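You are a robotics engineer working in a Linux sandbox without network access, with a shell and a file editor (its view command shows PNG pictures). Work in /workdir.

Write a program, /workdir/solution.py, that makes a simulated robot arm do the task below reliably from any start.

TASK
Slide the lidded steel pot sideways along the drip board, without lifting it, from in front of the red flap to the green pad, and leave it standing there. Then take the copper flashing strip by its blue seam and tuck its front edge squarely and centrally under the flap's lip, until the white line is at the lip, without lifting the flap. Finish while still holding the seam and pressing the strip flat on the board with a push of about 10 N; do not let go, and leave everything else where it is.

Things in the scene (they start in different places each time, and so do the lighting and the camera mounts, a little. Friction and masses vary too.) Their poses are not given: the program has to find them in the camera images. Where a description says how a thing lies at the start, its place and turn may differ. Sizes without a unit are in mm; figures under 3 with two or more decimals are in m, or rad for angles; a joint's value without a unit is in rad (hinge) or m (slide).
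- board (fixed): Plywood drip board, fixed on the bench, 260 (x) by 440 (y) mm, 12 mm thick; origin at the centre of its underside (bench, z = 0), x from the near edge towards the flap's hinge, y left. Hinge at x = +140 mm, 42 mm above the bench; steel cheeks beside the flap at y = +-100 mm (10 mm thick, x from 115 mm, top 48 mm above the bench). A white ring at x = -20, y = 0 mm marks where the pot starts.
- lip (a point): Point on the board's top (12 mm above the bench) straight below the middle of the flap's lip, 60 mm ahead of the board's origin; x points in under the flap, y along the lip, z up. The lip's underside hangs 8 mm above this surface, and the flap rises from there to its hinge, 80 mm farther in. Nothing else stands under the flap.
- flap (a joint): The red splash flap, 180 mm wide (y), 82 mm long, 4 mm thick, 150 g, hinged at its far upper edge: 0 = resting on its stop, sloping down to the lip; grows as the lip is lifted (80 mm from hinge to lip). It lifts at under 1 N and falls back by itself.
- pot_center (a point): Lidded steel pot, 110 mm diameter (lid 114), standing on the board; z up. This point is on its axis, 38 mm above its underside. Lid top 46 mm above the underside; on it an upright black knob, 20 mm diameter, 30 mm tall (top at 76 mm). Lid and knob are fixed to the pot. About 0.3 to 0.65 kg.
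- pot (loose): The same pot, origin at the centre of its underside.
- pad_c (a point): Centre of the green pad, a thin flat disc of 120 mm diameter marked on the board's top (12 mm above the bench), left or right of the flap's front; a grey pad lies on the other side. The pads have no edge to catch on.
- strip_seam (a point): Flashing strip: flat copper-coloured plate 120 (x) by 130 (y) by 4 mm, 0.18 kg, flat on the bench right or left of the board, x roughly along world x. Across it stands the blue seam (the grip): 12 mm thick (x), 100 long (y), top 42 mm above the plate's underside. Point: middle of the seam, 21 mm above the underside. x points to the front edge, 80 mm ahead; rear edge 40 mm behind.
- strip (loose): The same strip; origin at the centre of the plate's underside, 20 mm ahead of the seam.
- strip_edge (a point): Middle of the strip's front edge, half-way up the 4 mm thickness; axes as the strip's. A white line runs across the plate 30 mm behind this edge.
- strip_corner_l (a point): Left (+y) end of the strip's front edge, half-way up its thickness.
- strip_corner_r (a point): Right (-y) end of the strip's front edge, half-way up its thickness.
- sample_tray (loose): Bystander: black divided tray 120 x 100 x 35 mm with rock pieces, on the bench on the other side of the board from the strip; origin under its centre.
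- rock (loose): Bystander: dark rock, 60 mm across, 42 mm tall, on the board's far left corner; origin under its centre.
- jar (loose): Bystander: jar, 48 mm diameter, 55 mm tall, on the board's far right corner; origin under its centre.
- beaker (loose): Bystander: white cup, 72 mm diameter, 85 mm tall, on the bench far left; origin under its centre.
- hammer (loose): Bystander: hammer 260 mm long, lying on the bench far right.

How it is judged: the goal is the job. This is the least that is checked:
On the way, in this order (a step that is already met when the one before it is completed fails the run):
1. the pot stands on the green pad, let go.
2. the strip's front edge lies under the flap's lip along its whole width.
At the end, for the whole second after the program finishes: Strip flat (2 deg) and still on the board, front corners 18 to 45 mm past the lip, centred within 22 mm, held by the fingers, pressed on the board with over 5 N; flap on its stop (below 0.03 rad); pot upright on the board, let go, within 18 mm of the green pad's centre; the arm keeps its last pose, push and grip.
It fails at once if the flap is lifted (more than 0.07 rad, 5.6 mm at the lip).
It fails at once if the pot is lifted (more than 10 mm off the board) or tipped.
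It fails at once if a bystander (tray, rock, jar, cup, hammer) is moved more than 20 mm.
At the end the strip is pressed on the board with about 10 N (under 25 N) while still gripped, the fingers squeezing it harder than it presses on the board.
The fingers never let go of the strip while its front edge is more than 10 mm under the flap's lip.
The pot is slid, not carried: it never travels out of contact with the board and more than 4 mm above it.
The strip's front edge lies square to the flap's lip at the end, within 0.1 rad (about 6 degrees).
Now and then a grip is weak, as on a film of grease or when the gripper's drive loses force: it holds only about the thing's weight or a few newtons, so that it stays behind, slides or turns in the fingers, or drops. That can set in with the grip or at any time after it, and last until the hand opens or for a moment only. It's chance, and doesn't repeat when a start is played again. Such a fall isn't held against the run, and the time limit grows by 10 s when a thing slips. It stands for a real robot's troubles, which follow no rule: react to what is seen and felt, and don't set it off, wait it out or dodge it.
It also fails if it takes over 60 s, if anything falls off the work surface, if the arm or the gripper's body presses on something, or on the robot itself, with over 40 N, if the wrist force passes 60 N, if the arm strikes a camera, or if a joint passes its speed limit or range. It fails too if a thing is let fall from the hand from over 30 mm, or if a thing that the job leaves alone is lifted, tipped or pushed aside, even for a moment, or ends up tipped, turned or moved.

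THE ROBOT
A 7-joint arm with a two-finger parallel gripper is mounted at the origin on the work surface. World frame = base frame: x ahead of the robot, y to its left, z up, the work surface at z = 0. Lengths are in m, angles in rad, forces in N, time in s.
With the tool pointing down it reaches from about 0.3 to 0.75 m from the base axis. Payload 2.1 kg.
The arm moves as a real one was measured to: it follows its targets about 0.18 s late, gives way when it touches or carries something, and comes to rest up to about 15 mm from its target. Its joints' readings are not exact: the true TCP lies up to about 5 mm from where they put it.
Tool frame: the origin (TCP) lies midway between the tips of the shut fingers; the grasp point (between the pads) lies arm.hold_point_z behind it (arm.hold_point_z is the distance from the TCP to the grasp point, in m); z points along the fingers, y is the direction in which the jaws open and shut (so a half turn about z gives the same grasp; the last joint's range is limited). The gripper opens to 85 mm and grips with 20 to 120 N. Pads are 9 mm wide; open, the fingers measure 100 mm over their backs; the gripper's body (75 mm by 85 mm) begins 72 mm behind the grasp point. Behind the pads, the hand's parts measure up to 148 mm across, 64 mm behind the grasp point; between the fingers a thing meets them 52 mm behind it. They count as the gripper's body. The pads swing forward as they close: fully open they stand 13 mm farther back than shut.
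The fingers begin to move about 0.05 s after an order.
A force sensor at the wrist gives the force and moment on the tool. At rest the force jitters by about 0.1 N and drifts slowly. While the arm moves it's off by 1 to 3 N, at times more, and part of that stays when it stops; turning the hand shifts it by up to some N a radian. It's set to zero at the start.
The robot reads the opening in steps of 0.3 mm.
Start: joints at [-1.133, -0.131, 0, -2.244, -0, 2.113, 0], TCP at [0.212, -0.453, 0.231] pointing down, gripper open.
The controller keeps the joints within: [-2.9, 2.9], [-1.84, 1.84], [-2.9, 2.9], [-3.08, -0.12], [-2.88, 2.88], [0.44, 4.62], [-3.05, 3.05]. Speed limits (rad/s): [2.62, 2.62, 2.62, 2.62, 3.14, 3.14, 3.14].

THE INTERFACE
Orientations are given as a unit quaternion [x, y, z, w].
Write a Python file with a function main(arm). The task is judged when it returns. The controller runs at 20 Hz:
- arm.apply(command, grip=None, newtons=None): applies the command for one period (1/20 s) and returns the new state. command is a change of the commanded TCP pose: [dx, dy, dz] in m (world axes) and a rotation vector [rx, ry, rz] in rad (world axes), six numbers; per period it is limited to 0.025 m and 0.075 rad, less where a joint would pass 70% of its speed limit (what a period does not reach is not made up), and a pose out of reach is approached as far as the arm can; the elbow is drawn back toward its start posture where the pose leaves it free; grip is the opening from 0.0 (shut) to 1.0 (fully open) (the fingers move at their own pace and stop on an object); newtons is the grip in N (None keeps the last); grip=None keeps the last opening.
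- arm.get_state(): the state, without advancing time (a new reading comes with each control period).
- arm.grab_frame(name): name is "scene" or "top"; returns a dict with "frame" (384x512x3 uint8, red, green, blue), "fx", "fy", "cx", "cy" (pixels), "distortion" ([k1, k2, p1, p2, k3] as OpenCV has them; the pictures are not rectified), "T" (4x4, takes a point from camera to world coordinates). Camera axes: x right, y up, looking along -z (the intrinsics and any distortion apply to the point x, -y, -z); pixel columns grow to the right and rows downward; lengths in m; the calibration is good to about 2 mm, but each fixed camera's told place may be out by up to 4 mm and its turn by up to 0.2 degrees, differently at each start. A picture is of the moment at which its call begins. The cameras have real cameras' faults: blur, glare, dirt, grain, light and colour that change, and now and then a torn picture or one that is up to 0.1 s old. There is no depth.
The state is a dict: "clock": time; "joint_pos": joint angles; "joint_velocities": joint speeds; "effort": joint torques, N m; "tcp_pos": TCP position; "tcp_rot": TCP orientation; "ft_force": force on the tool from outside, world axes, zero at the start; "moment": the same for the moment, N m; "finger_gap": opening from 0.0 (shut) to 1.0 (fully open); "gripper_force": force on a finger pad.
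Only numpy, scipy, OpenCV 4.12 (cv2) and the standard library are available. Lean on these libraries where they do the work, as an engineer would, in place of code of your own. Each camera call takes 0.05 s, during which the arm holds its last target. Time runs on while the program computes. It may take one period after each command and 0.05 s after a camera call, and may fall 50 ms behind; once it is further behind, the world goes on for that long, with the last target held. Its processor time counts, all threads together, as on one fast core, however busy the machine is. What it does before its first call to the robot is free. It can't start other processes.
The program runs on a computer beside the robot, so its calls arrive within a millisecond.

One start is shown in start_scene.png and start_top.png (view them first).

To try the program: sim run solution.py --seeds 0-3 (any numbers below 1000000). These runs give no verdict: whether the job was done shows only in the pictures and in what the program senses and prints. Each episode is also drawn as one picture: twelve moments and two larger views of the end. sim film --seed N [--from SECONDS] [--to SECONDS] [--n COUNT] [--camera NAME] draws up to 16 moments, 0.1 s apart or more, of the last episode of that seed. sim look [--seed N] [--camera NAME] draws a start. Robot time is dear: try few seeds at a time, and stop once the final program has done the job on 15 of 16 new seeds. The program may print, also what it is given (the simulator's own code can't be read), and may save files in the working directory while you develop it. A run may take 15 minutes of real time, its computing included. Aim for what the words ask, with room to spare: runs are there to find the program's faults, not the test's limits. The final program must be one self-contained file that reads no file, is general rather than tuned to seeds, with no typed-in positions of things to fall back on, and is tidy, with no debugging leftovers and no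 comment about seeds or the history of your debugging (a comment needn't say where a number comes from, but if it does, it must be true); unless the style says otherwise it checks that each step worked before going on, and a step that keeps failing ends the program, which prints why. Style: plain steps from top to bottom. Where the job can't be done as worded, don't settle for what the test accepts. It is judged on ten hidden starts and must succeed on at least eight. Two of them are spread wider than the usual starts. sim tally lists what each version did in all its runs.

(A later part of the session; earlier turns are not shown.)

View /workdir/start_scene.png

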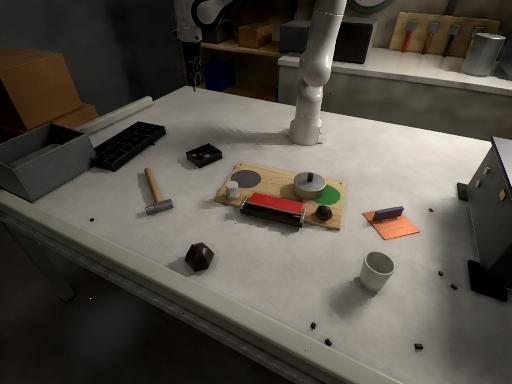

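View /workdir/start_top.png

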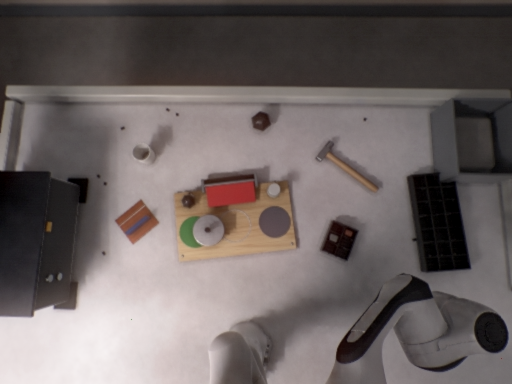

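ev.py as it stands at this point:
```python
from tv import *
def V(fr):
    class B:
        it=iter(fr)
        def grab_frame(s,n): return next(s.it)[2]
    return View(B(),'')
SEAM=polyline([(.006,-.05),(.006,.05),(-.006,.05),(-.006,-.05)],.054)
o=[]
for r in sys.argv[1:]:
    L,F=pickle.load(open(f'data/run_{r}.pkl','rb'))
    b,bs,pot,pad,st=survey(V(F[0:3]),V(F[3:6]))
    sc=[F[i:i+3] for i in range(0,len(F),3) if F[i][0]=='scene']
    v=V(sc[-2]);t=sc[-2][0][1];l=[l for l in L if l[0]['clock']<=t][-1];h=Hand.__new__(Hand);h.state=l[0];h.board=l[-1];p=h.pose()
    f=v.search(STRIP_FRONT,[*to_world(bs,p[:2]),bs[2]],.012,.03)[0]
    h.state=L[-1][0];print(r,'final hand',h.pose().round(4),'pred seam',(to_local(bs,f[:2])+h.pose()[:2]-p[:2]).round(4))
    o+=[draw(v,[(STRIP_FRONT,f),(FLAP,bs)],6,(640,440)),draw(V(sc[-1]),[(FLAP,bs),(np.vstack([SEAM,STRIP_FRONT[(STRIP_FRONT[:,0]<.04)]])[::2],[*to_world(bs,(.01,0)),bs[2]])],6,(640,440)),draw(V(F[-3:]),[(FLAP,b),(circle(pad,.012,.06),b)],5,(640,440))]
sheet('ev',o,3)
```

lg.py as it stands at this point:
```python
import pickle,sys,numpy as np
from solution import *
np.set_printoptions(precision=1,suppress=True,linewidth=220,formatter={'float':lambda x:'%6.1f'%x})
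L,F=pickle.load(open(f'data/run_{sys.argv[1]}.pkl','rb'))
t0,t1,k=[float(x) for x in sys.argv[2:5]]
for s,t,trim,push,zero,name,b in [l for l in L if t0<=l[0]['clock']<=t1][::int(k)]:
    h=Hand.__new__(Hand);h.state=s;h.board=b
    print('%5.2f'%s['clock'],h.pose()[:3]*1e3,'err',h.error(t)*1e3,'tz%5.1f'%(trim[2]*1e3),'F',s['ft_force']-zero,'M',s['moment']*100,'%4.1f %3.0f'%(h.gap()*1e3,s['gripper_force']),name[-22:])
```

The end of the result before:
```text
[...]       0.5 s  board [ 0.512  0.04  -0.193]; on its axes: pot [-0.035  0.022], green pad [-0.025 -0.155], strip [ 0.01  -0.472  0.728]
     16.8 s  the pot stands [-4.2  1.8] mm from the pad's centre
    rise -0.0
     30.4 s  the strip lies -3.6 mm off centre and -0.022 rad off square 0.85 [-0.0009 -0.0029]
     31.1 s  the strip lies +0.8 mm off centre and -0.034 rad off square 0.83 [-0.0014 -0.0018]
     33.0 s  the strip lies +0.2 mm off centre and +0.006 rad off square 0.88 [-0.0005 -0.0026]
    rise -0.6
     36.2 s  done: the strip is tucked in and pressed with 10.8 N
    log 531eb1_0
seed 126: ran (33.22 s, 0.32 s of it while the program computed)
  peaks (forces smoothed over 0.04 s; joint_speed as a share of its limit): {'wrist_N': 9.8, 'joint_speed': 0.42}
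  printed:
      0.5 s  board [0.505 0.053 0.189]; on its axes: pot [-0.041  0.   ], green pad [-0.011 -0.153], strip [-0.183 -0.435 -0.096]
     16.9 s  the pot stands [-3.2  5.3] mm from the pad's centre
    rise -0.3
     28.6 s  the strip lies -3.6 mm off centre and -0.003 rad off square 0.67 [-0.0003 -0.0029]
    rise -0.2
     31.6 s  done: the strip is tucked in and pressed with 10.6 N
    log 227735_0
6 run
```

```bash
cd /workdir; python3 ev.py 3ca378_0 6f035f_0 a7804c_0 531eb1_0; python3 lg.py a7804c_0 26 32 4 | cut -c1-190;python3 lg.py a7804c_0 40.5 48 4 | cut -c1-190; python3 lg.py 531eb1_0 30.4 36.3 3 | cut -c1-190
```

View /workdir/pics/ev.png

```text
3ca378_0 final hand [1.4000e-02 2.0000e-04 2.4200e-02 1.5701e+00] pred seam [0.0101 0.003 ]
6f035f_0 final hand [ 0.0131 -0.005   0.0245  1.572 ] pred seam [0.0104 0.0021]
a7804c_0 final hand [ 0.0097  0.0029  0.0242 -1.5174] pred seam [ 0.0094 -0.0001]
531eb1_0 final hand [ 0.0109  0.0022  0.0241 -1.5217] pred seam [ 0.0102 -0.0003]
26.00 [-175.0 -123.0   39.1] err [   0.5   35.5   -0.1    5.4   -4.0   -7.2] tz  9.8 F [   0.1    0.2   -2.6] M [   1.2   -1.2    3.0]  9.6  70 carry_strip/move
26.20 [-175.5  -82.6   39.7] err [   0.9   31.1   -0.7    4.7   -2.0   -3.6] tz  9.6 F [  -0.7    0.2   -1.8] M [   7.2   -0.4    5.4]  9.6  69 carry_strip/move
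26.40 [-176.2  -50.8   39.7] err [   1.7    7.2   -0.7    3.6   -0.7   -1.7] tz  9.1 F [  -0.1    1.1   -2.8] M [  18.8    0.3    2.3]  9.0  75 put_strip_down/wait
26.60 [-176.4  -45.6   39.7] err [   1.9    2.0   -0.7    4.0    0.4    2.2] tz  8.7 F [  -0.1    0.3   -2.2] M [   3.7   -0.3    2.6]  9.0  75 put_strip_down/wait
26.80 [-176.4  -49.7   39.8] err [   1.9    6.1   -0.8    3.5    1.8   13.0] tz  5.1 F [  -0.2   -1.4   -0.0] M [  -6.2    0.5    2.1]  9.0  75 put_strip_down/press
27.00 [-175.4  -45.8   40.0] err [   0.9    2.1   -1.0    3.4    4.0    3.0] tz  1.7 F [  -0.2   -0.9    0.3] M [   1.5   -0.5    3.1]  9.0  75 put_strip_down/press
27.20 [-175.5  -43.5   39.4] err [   1.0   -0.2   -0.4    2.7    4.4   -2.3] tz -1.8 F [  -0.3   -0.7    0.0] M [   1.8    1.1    2.4]  9.0  75 put_strip_down/press
27.40 [-176.1  -44.7   36.5] err [   1.6    1.0    2.5    0.4    2.9    2.4] tz -5.3 F [  -0.3   -1.3    0.1] M [  -1.8    0.1    1.7]  9.0  75 put_strip_down/press
27.60 [-176.5  -43.7   32.4] err [   2.0    0.1    6.6   -2.3    1.6    2.1] tz -8.8 F [  -0.1   -1.1    0.1] M [  -1.1    0.2    2.5]  9.0  75 put_strip_down/press
27.80 [-176.4  -42.4   28.6] err [   1.9   -1.2   10.4   -4.4    1.8    0.9] tz-12.2 F [  -1.0   -0.5    2.2] M [  -3.8    5.1    2.4]  9.0  75 put_strip_down/press
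28.00 [-175.0  -42.4   28.2] err [   0.5   -1.2   10.8   -4.4    6.5    4.1] tz-13.1 F [  -0.9   -0.5    3.0] M [  -5.9    2.7    0.9]  9.0  75 put_strip_down/press
28.20 [-175.2  -42.5   28.0] err [   0.6   -1.1   11.0   -2.9    6.0    2.4] tz-13.9 F [  -1.2   -0.4    3.7] M [  -0.5    6.9    0.8]  9.0  75 put_strip_down/press
28.40 [-175.2  -42.7   28.0] err [   0.6   -1.0   11.0   -1.3    5.9    0.9] tz-10.5 F [  -1.1   -0.3    3.7] M [   5.9    8.6    1.0]  9.0  75 let_go/wait
28.60 [-174.8  -43.2   28.2] err [   0.3   -0.4   -0.1   -1.2    6.5    2.2] tz  1.8 F [  -0.6   -0.8    2.2] M [  -0.3    1.3    1.7] 14.8   0 let_go/set_fingers
28.80 [-173.8  -44.2   28.9] err [  -0.8    0.5   -0.8   -0.5    7.2    2.5] tz  1.6 F [  -0.3   -1.0    2.3] M [  -1.1   -2.4    2.2] 41.9   0 let_go/set_fingers
29.00 [-173.7  -43.7   29.2] err [  -0.8    0.1   -2.2   -0.3    4.5    0.2] tz  1.0 F [  -0.2   -1.0    2.1] M [  -0.3   -2.5    2.0] 42.1   0 grip_strip/move
29.20 [-175.0  -43.5   27.7] err [   0.5   -0.1   -3.7   -0.3    0.1   -1.3] tz  0.1 F [  -0.5   -1.2    2.5] M [  -0.5   -2.5    1.9] 42.1   0 grip_strip/move
29.40 [-176.4  -43.7   24.7] err [   1.9    0.1   -0.7   -0.9   -6.9   -0.6] tz -0.2 F [  -0.2   -1.1    1.8] M [   0.7   -2.2    3.3] 42.1   0 grip_strip/settle
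29.60 [-175.4  -43.7   24.5] err [   0.9    0.0   -0.5   -0.9   -6.8   -0.1] tz  0.0 F [  -0.1   -0.8    2.3] M [  -1.0   -3.5    2.6] 42.1   0 grip_strip/settle
29.80 [-174.6  -43.6   24.8] err [   0.1   -0.1   -0.8   -0.5   -4.7   -0.1] tz -0.1 F [   0.1    0.2    0.1] M [  -0.1   -2.8    2.9] 42.1   0 trip/grasp/set_fingers
30.00 [-174.0  -43.8   24.8] err [  -0.5    0.1   -0.8   -0.2   -2.6    0.1] tz -0.6 F [  -2.8    0.3    8.9] M [   5.9   44.3    3.4] 14.0  18 trip/grasp/set_fingers
30.20 [-171.2  -43.8   29.3] err [  -3.3    0.2   -5.3    1.6    6.4   -0.4] tz -2.8 F [  -3.6    1.1    9.6] M [  34.8   64.7    2.4]  9.0  70 trip/grasp/set_fingers
30.40 [-171.2  -43.8   29.3] err [  -3.3    0.2   -0.1    1.7    6.4   -0.4] tz -6.1 F [  -3.7    0.6    9.5] M [  20.0   67.7    3.3]  9.0  70 carry_strip/move
30.60 [-171.2  -43.8   29.3] err [  -3.3    0.2    8.2    1.7    6.4   -0.4] tz -8.0 F [  -3.6    0.7    9.2] M [  21.0   63.3    2.1]  9.0  70 carry_strip/move
30.80 [-171.2  -43.8   29.5] err [  -3.3    0.2    9.5    1.7    6.2   -0.5] tz -6.5 F [   0.8    0.1    2.1] M [   3.9  -49.8    2.7]  9.0  68 carry_strip/wait
31.00 [-173.8  -44.1   29.9] err [  -0.7    0.5    9.1    1.2   -2.3    0.8] tz -2.5 F [   0.3   -0.2   -0.7] M [  -3.4  -23.1    4.0]  9.0  68 carry_strip/wait
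31.20 [-177.1  -44.2   31.0] err [   2.6    0.9    8.0    0.7  -13.4    1.3] tz  2.2 F [  -0.3   -0.2   -2.6] M [  -0.3   -0.2    2.9]  9.0  67 carry_strip/move
31.40 [-175.3  -43.0   34.2] err [   0.7    8.1    4.8    1.7   -7.6   -2.4] tz  6.3 F [  -0.1   -0.7   -2.2] M [  -3.3   -1.5    2.1]  9.0  67 carry_strip/move
31.60 [-173.3  -35.3   37.5] err [  -1.2   15.5    1.5    2.7   -3.2   -6.2] tz  8.3 F [   0.0    0.1   -2.4] M [  -6.8   -0.5    2.7]  9.0  67 carry_strip/move
31.80 [-172.4  -18.5   38.6] err [  -2.1   12.8    0.4    3.5   -2.6   -6.3] tz  8.8 F [  -0.1   -0.1   -2.9] M [   0.8   -1.1    2.3]  9.0  67 carry_strip/move
32.00 [-172.8   -3.7   38.4] err [  -1.7    3.7    0.6    3.7   -3.0   -5.9] tz  9.1 F [  -0.1    0.6   -2.0] M [   7.4   -1.9    1.9]  9.0  67 carry_strip/move
40.50 [   4.5    3.4   23.8] err [   5.1   -0.8    0.2    1.0    0.8   -1.0] tz -8.7 F [  -1.5    0.2    4.3] M [   1.0   13.7    2.4]  9.6  70 tuck_strip/move
40.70 [   8.6    3.0   23.8] err [   1.5   -0.4    0.2    1.2    0.4   -0.2] tz -8.4 F [  -2.1    0.3    4.3] M [   0.5   13.1    2.9]  9.6  70 tuck_strip/settle
40.90 [   9.3    2.8   22.4] err [  -0.2   -0.2    1.6    1.2   -1.7    0.2] tz -8.1 F [  -0.1    0.1    1.8] M [   1.9  -23.2    2.7] 11.6  15 put_strip_down/move
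41.10 [   9.1    2.7   20.4] err [  -7.8   -0.1    3.6    0.9   -4.3    0.7] tz -8.5 F [   0.9    0.0    1.6] M [  -0.4  -57.6    2.3] 11.6  14 put_strip_down/move
41.30 [   8.3    2.7   19.6] err [ -20.1   -0.2    4.4    0.2   -4.8    0.4] tz -8.7 F [   1.6    0.3    2.0] M [  -0.1  -66.4    1.7] 11.6  14 put_strip_down/move
41.50 [   1.0    2.8   19.3] err [ -27.6   -0.3    4.7   -0.7    4.4   -0.1] tz -6.8 F [   3.0    0.2    5.6] M [  -0.6  -79.1    2.5]  9.9  74 put_strip_down/move
41.70 [ -22.0    2.5   19.3] err [ -16.8    0.1    4.7   -0.2   -1.7   -0.3] tz -4.7 F [   1.7    0.6    3.1] M [   1.2  -83.6    2.9]  9.9  74 put_strip_down/move
41.90 [ -40.7    2.2   19.6] err [  -4.1    0.4    4.4    0.0   -5.3   -0.1] tz -3.9 F [   0.7    0.7    2.2] M [   1.8  -62.3    2.8]  9.9  74 put_strip_down/move
42.10 [ -46.5    2.1   19.6] err [   1.5    0.5    4.4    0.0   -4.9    0.1] tz -3.6 F [   0.9    0.2    1.7] M [   1.0  -55.1    2.9]  9.9  74 let_go/wait
42.30 [ -46.5    2.1   19.6] err [   1.5    0.5    4.4   -0.0   -4.5    0.1] tz -1.8 F [   0.7    0.0    1.7] M [   0.1  -40.1    2.7]  9.9  74 let_go/wait
42.50 [ -47.0    2.1   19.3] err [   2.0    0.5    0.3   -0.0   -5.3    0.2] tz  2.9 F [   0.2    0.2    0.3] M [  -0.2   -3.7    3.1] 23.3   0 let_go/set_fingers
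42.70 [ -47.7    2.1   18.9] err [   2.7    0.5    0.7   -0.0   -6.4    0.2] tz  3.3 F [   0.2   -0.1    0.1] M [  -0.5   -1.8    4.0] 41.9   0 let_go/set_fingers
42.90 [ -47.5    2.1   19.0] err [   2.5    0.5    2.8   -0.0   -5.7    0.1] tz  3.8 F [   0.4   -0.1    0.3] M [   0.5   -3.1    3.5] 42.1   0 grip_strip/move
43.10 [ -46.4    2.1   20.5] err [   1.4    0.5    3.5   -0.1   -2.2    0.1] tz  4.6 F [   0.1    0.2    0.3] M [  -1.0   -1.3    3.5] 42.1   0 grip_strip/settle
43.30 [ -44.6    2.4   23.5] err [  -0.4    0.2    0.5   -0.0    3.7   -0.4] tz  5.0 F [   0.1    0.3    0.3] M [   1.5   -3.2    2.4] 42.1   0 grip_strip/settle
43.50 [ -44.4    2.6   23.9] err [  -0.6    0.0    0.1   -0.1    4.3   -0.7] tz  4.7 F [   0.0   -0.2   -0.2] M [   0.9   -2.2    3.4] 28.8   0 trip/grasp/set_fingers
43.70 [ -44.3    2.6   24.5] err [  -0.7   -0.0   -0.5   -0.2    4.8   -0.5] tz  4.5 F [  -0.0   -0.3   -2.5] M [   0.9    3.2    2.4]  9.6  70 trip/grasp/set_fingers
43.90 [ -44.6    2.6   24.3] err [  -0.4   -0.0   -0.3   -0.2    4.4   -0.5] tz  1.4 F [   0.1   -0.2   -1.2] M [  -0.5  -11.7    2.4]  9.6  70 tuck_strip/press
44.10 [ -44.6    2.6   24.2] err [  -0.4   -0.0   -0.2   -0.2    4.2   -0.5] tz -2.6 F [   0.3   -0.2   -0.6] M [  -0.1  -25.9    3.3]  9.6  70 tuck_strip/press
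44.30 [ -44.7    2.6   24.1] err [  -0.3   -0.0   -0.1   -0.2    3.9   -0.5] tz -5.9 F [  -0.0   -0.4    1.6] M [  -1.5  -23.8    3.0]  9.6  70 tuck_strip/press
44.50 [ -44.8    2.6   24.0] err [  -0.2   -0.0   -0.0   -0.2    3.9   -0.5] tz -7.4 F [  -0.3   -0.3    3.0] M [  -3.0  -12.3    2.5]  9.6  70 tuck_strip/press
44.85 [ -44.8    2.6   24.0] err [  -0.1   -0.0   -0.0   -0.2    3.8   -0.5] tz -8.1 F [  -0.5   -0.3    3.7] M [  -2.8   -7.0    3.1]  9.6  70 tuck_strip/move
45.05 [ -44.8    2.6   24.0] err [   3.0   -0.0   -0.0   -0.2    3.8   -0.5] tz -8.3 F [  -0.6   -0.3    3.9] M [  -2.8   -4.5    3.1]  9.6  70 tuck_strip/move
45.25 [ -44.7    2.6   24.0] err [   9.9   -0.0   -0.0   -0.2    3.8   -0.5] tz -8.2 F [  -1.6   -0.4    4.7] M [  -3.5   20.0    3.4]  9.6  70 tuck_strip/move
45.45 [ -41.1    2.7   24.2] err [  15.7   -0.1   -0.2   -0.2    0.9   -0.4] tz -8.2 F [  -1.8   -0.2    2.7] M [   0.2   15.7    2.3]  9.6  70 tuck_strip/move
45.65 [ -27.5    3.0   24.2] err [  12.9   -0.4   -0.2   -0.6    1.6   -0.1] tz -9.0 F [  -2.2    0.2    3.9] M [  -2.3   10.8    3.1]  9.6  70 tuck_strip/move
45.85 [ -14.2    3.2   24.2] err [   9.9   -0.6   -0.2   -1.0    1.3    0.3] tz -8.9 F [  -1.8   -0.3    4.5] M [  -3.5   10.7    2.2]  9.6  70 tuck_strip/move
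46.05 [  -4.4    3.2   24.3] err [   8.5   -0.6   -0.3   -1.2    0.2    0.7] tz -8.6 F [  -1.7   -0.1    3.9] M [  -2.1   10.6    3.3]  9.6  70 tuck_strip/move
46.25 [   3.3    3.1   24.4] err [   5.8   -0.5   -0.4   -1.3   -0.2    1.4] tz -8.6 F [  -1.5   -0.4    4.3] M [  -3.6    9.8    2.4]  9.6  71 tuck_strip/move
46.45 [   8.5    3.0   24.4] err [   1.9   -0.4   -0.4   -1.3   -0.2    1.8] tz -8.0 F [  -1.7   -0.4    4.3] M [  -3.4    9.1    2.5]  9.6  71 tuck_strip/settle
46.65 [   9.8    3.0   24.5] err [   0.6   -0.4   -0.5   -1.3   -0.6    1.9] tz -8.8 F [  -1.8   -0.2    4.2] M [  -3.5    9.4    2.6]  9.6  71 tuck_strip/press
46.85 [   9.7    3.0   24.3] err [   0.7   -0.4   -0.3   -1.3   -0.9    1.9] tz-12.8 F [  -2.4   -0.2    6.0] M [  -2.0   14.7    3.0]  9.6  71 tuck_strip/press
47.05 [   9.7    3.0   24.2] err [   0.7   -0.4   -0.2   -1.3   -1.0    1.9] tz-16.0 F [  -3.1   -0.2    8.2] M [  -1.7   33.8    3.0]  9.6  71 tuck_strip/press
47.25 [   9.7    3.0   24.2] err [   0.7   -0.4   -0.2   -1.3   -1.0    1.9] tz-17.5 F [  -3.6   -0.2    9.3] M [  -1.0   47.8    2.6]  9.6  71 tuck_strip/press
47.45 [   9.7    2.9   24.2] err [   0.7   -0.4   -0.2   -1.2   -1.0    1.8] tz-18.3 F [  -4.0   -0.2   10.0] M [   0.7   57.3    1.6]  9.6  72 tuck_strip/press
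47.65 [   9.7    2.9   24.2] err [   0.7   -0.3   -0.2   -1.1   -1.0    1.5] tz-18.7 F [  -4.4   -0.1   10.4] M [   0.9   66.7    1.2]  9.6  72 tuck_strip/wait
47.85 [   9.7    2.9   24.2] err [   0.7   -0.3   -0.2   -1.0   -1.0    1.0] tz-18.7 F [  -4.1   -0.2   10.5] M [   1.9   63.2    0.5]  9.6  72 tuck_strip/wait
30.48 [ -44.0   -0.3   24.6] err [  -0.8    0.8    7.4    5.5    2.3    8.8] tz -9.8 F [  -1.2   -0.3    3.8] M [   6.4    0.0    2.2]  9.6  71 rip/line_up_strip/move
30.62 [ -44.1   -0.2   24.6] err [  -0.4    3.0    7.4    4.8    2.2   20.1] tz-10.0 F [  -0.6   -1.0    3.5] M [ -11.1  -10.2   -4.0]  9.6  71 rip/line_up_strip/move
30.77 [ -43.8    0.8   24.6] err [  -0.7    2.3    7.4    3.5    2.5   10.8] tz-10.7 F [  -0.2   -0.8    3.1] M [ -13.4  -22.1   -6.1]  9.6  71 p/line_up_strip/settle
30.93 [ -43.8    2.3   24.5] err [  -1.0    0.8    7.5    1.6    2.7    4.7] tz-11.3 F [   0.0   -1.1    3.4] M [ -14.2  -24.9   -6.7]  9.6  71 p/line_up_strip/settle
31.23 [ -43.8    2.6   24.3] err [  -1.2   -0.0    7.7    0.7    2.6   16.9] tz-11.6 F [  -0.2   -1.2    3.9] M [ -14.1  -26.1   -7.9]  9.6  71 rip/line_up_strip/move
31.38 [ -43.6    2.3   24.3] err [  -1.5   -0.2    7.7    0.8    3.0   18.6] tz-11.9 F [   0.2   -1.0    2.8] M [ -12.9  -40.4   -8.1]  9.6  71 p/line_up_strip/settle
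31.52 [ -43.4    1.9   24.2] err [  -1.6    0.3    7.8    0.0    3.1    5.6] tz-12.5 F [   0.4   -0.8    3.3] M [ -15.1  -45.3   -9.5]  9.6  71 p/line_up_strip/settle
31.68 [ -43.4    1.7   24.1] err [  -1.6    0.4    7.9   -0.3    3.0    2.3] tz-12.8 F [   0.1   -1.3    4.1] M [ -23.1  -46.0  -10.6]  9.6  71 p/line_up_strip/settle
31.82 [ -43.4    1.7   24.1] err [  -1.5    0.4    7.9   -0.0    2.8    1.5] tz-12.5 F [  -0.1   -1.4    5.2] M [ -30.0  -42.4  -10.0]  9.6  71 p/line_up_strip/settle
31.98 [ -43.4    1.7   24.0] err [  -1.5    0.4    8.0   -0.1    2.7    1.0] tz-11.5 F [  -0.7   -1.6    6.0] M [ -37.6  -31.1  -10.7]  9.6  71 p/line_up_strip/settle
32.12 [ -43.4    1.8   24.0] err [  -1.5    0.4    8.0   -0.4    2.5    0.7] tz -9.8 F [  -1.5   -1.8    7.3] M [ -46.6  -12.3   -9.9]  9.6  71 p/line_up_strip/settle
32.27 [ -43.4    1.8   23.9] err [  -1.5    0.3    8.1   -0.7    2.4    0.6] tz -7.5 F [  -1.1   -1.8    6.8] M [ -45.1  -17.4   -9.5]  9.6  71 p/line_up_strip/settle
32.42 [ -43.4    2.3   24.0] err [  -1.7   -0.2    8.0   -1.3    2.6    0.4] tz -6.1 F [  -0.4   -1.4    5.3] M [ -38.9  -33.2  -10.6]  9.6  71 p/line_up_strip/settle
32.58 [ -43.4    2.8   24.0] err [  -1.7   -0.7    8.0   -1.4    2.7   -0.1] tz -5.4 F [  -0.1   -1.5    4.8] M [ -38.0  -37.1  -10.0]  9.6  71 p/line_up_strip/settle
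32.73 [ -43.4    2.8   24.1] err [  -1.7   -0.7    7.9   -1.2    2.7   -0.1] tz -4.9 F [   0.1   -1.3    4.6] M [ -30.0  -38.8  -10.8]  9.6  71 p/line_up_strip/settle
33.02 [ -43.4    2.8   24.1] err [  -1.6   -0.7    7.9   -1.0    2.7   -0.1] tz -4.5 F [   0.0   -1.1    4.4] M [ -27.0  -40.7  -11.1]  9.6  71 tuck_strip/move
33.17 [ -43.4    2.8   24.1] err [   0.3   -1.0    7.9   -0.9    2.7   -0.3] tz -4.3 F [   0.1   -1.0    4.3] M [ -19.1  -40.5   -9.5]  9.6  71 tuck_strip/move
33.33 [ -43.3    2.6   24.3] err [   4.4   -1.7    7.7   -0.7    2.1   -1.1] tz -4.1 F [   0.0   -0.7    3.5] M [  -5.9  -36.3   -6.9]  9.6  71 tuck_strip/move
33.48 [ -42.7    2.1   25.1] err [   9.8   -2.2    6.9    0.1   -1.4   -2.6] tz -5.0 F [  -0.1    0.2    0.9] M [   9.6  -14.9    0.8]  9.6  71 tuck_strip/move
33.62 [ -40.6    1.3   25.7] err [  15.1   -2.4    6.3    1.4   -6.1   -3.4] tz -7.1 F [  -0.9   -0.0    0.7] M [   2.2    3.4    0.2]  9.6  71 tuck_strip/move
33.77 [ -32.0    0.9   25.3] err [  14.7   -1.9    6.7    0.9   -2.8   -1.9] tz -9.0 F [  -0.4    0.1    1.5] M [   6.1    0.3    2.3]  9.6  71 tuck_strip/move
33.92 [ -20.5    1.3   24.7] err [  11.3   -1.7    7.3   -0.3    1.8   -0.9] tz-10.3 F [  -0.6   -0.3    2.6] M [   8.7   -2.6    3.7]  9.6  71 tuck_strip/move
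34.08 [ -10.8    1.9   24.5] err [   8.8   -1.8    7.5   -0.6    2.9   -0.6] tz-10.8 F [  -1.0    0.3    3.7] M [  10.5   -4.7    3.1]  9.6  71 tuck_strip/move
34.23 [  -3.7    2.3   24.6] err [   7.7   -2.0    7.4   -0.3    1.7   -0.6] tz-11.0 F [  -1.0    0.1    4.1] M [  11.6   -2.6    3.5]  9.6  71 tuck_strip/move
34.38 [   2.0    2.4   24.7] err [   6.2   -1.8    7.3   -0.2    0.8   -0.5] tz-11.1 F [  -1.4   -0.1    3.6] M [  13.2   -2.8    4.1]  9.6  71 tuck_strip/move
34.52 [   6.5    2.2   24.7] err [   3.7   -1.1    7.3   -0.3    0.6   -0.4] tz-11.3 F [  -0.9   -0.3    4.3] M [  13.8   -3.9    4.0]  9.6  71 tuck_strip/move
34.67 [   9.3    2.2   24.7] err [   1.1   -0.6    7.3   -0.3    0.6   -0.2] tz-11.1 F [  -0.9   -0.0    4.5] M [  12.4   -3.0    3.2]  9.6  71 tuck_strip/settle
34.83 [  10.0    2.2   24.7] err [   0.5   -0.5    7.3   -0.1    0.1   -0.2] tz-11.9 F [  -1.0   -0.2    3.9] M [  11.9   -8.0    3.5]  9.6  71 tuck_strip/press
34.98 [   9.9    2.2   24.6] err [   0.6   -0.4    7.4    0.0   -0.2   -0.3] tz-14.9 F [  -1.5   -0.2    5.4] M [  11.1   -4.1    3.4]  9.6  71 tuck_strip/press
35.12 [   9.8    2.1   24.5] err [   0.7   -0.4    7.5    0.1   -0.5   -0.5] tz-17.8 F [  -2.0   -0.0    7.0] M [  11.8    5.7    3.8]  9.6  72 tuck_strip/press
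35.27 [   9.8    2.1   24.3] err [   0.7   -0.4    7.7    0.2   -0.7   -0.6] tz-19.7 F [  -2.7    0.1    8.5] M [  12.0   13.0    4.7]  9.6  72 tuck_strip/press
35.42 [   9.7    2.1   24.3] err [   0.7   -0.4    7.7    0.1   -0.8   -0.6] tz-20.8 F [  -3.2    0.2    9.3] M [  12.9   21.0    4.3]  9.6  72 tuck_strip/press
35.58 [   9.7    2.1   24.2] err [   0.8   -0.4    7.8   -0.0   -0.9   -0.5] tz-21.4 F [  -3.0    0.2    9.2] M [  14.0   14.2    2.9]  9.6  72 tuck_strip/press
35.73 [  10.3    2.2   24.2] err [   0.2   -0.4    7.8   -0.1   -0.5    0.1] tz-22.2 F [  -2.9    0.3    9.7] M [  15.4   14.0    1.7]  9.6  72 tuck_strip/press
35.88 [  10.8    2.2   24.1] err [  -0.4   -0.3    7.9   -0.2   -0.1    0.3] tz-22.5 F [  -2.9    0.3   10.5] M [  16.9   17.7    1.9]  9.6  72 tuck_strip/wait
36.02 [  10.9    2.2   24.1] err [  -0.4   -0.3    7.9   -0.2   -0.1    0.2] tz-22.5 F [  -3.1    0.3   10.5] M [  16.6   19.6    1.6]  9.6  72 tuck_strip/wait
36.17 [  10.9    2.2   24.1] err [  -0.4   -0.3    7.9   -0.2   -0.1    0.1] tz-22.5 F [  -3.1    0.3   10.9] M [  18.4   23.1    1.3]  9.6  72 tuck_strip/wait
```

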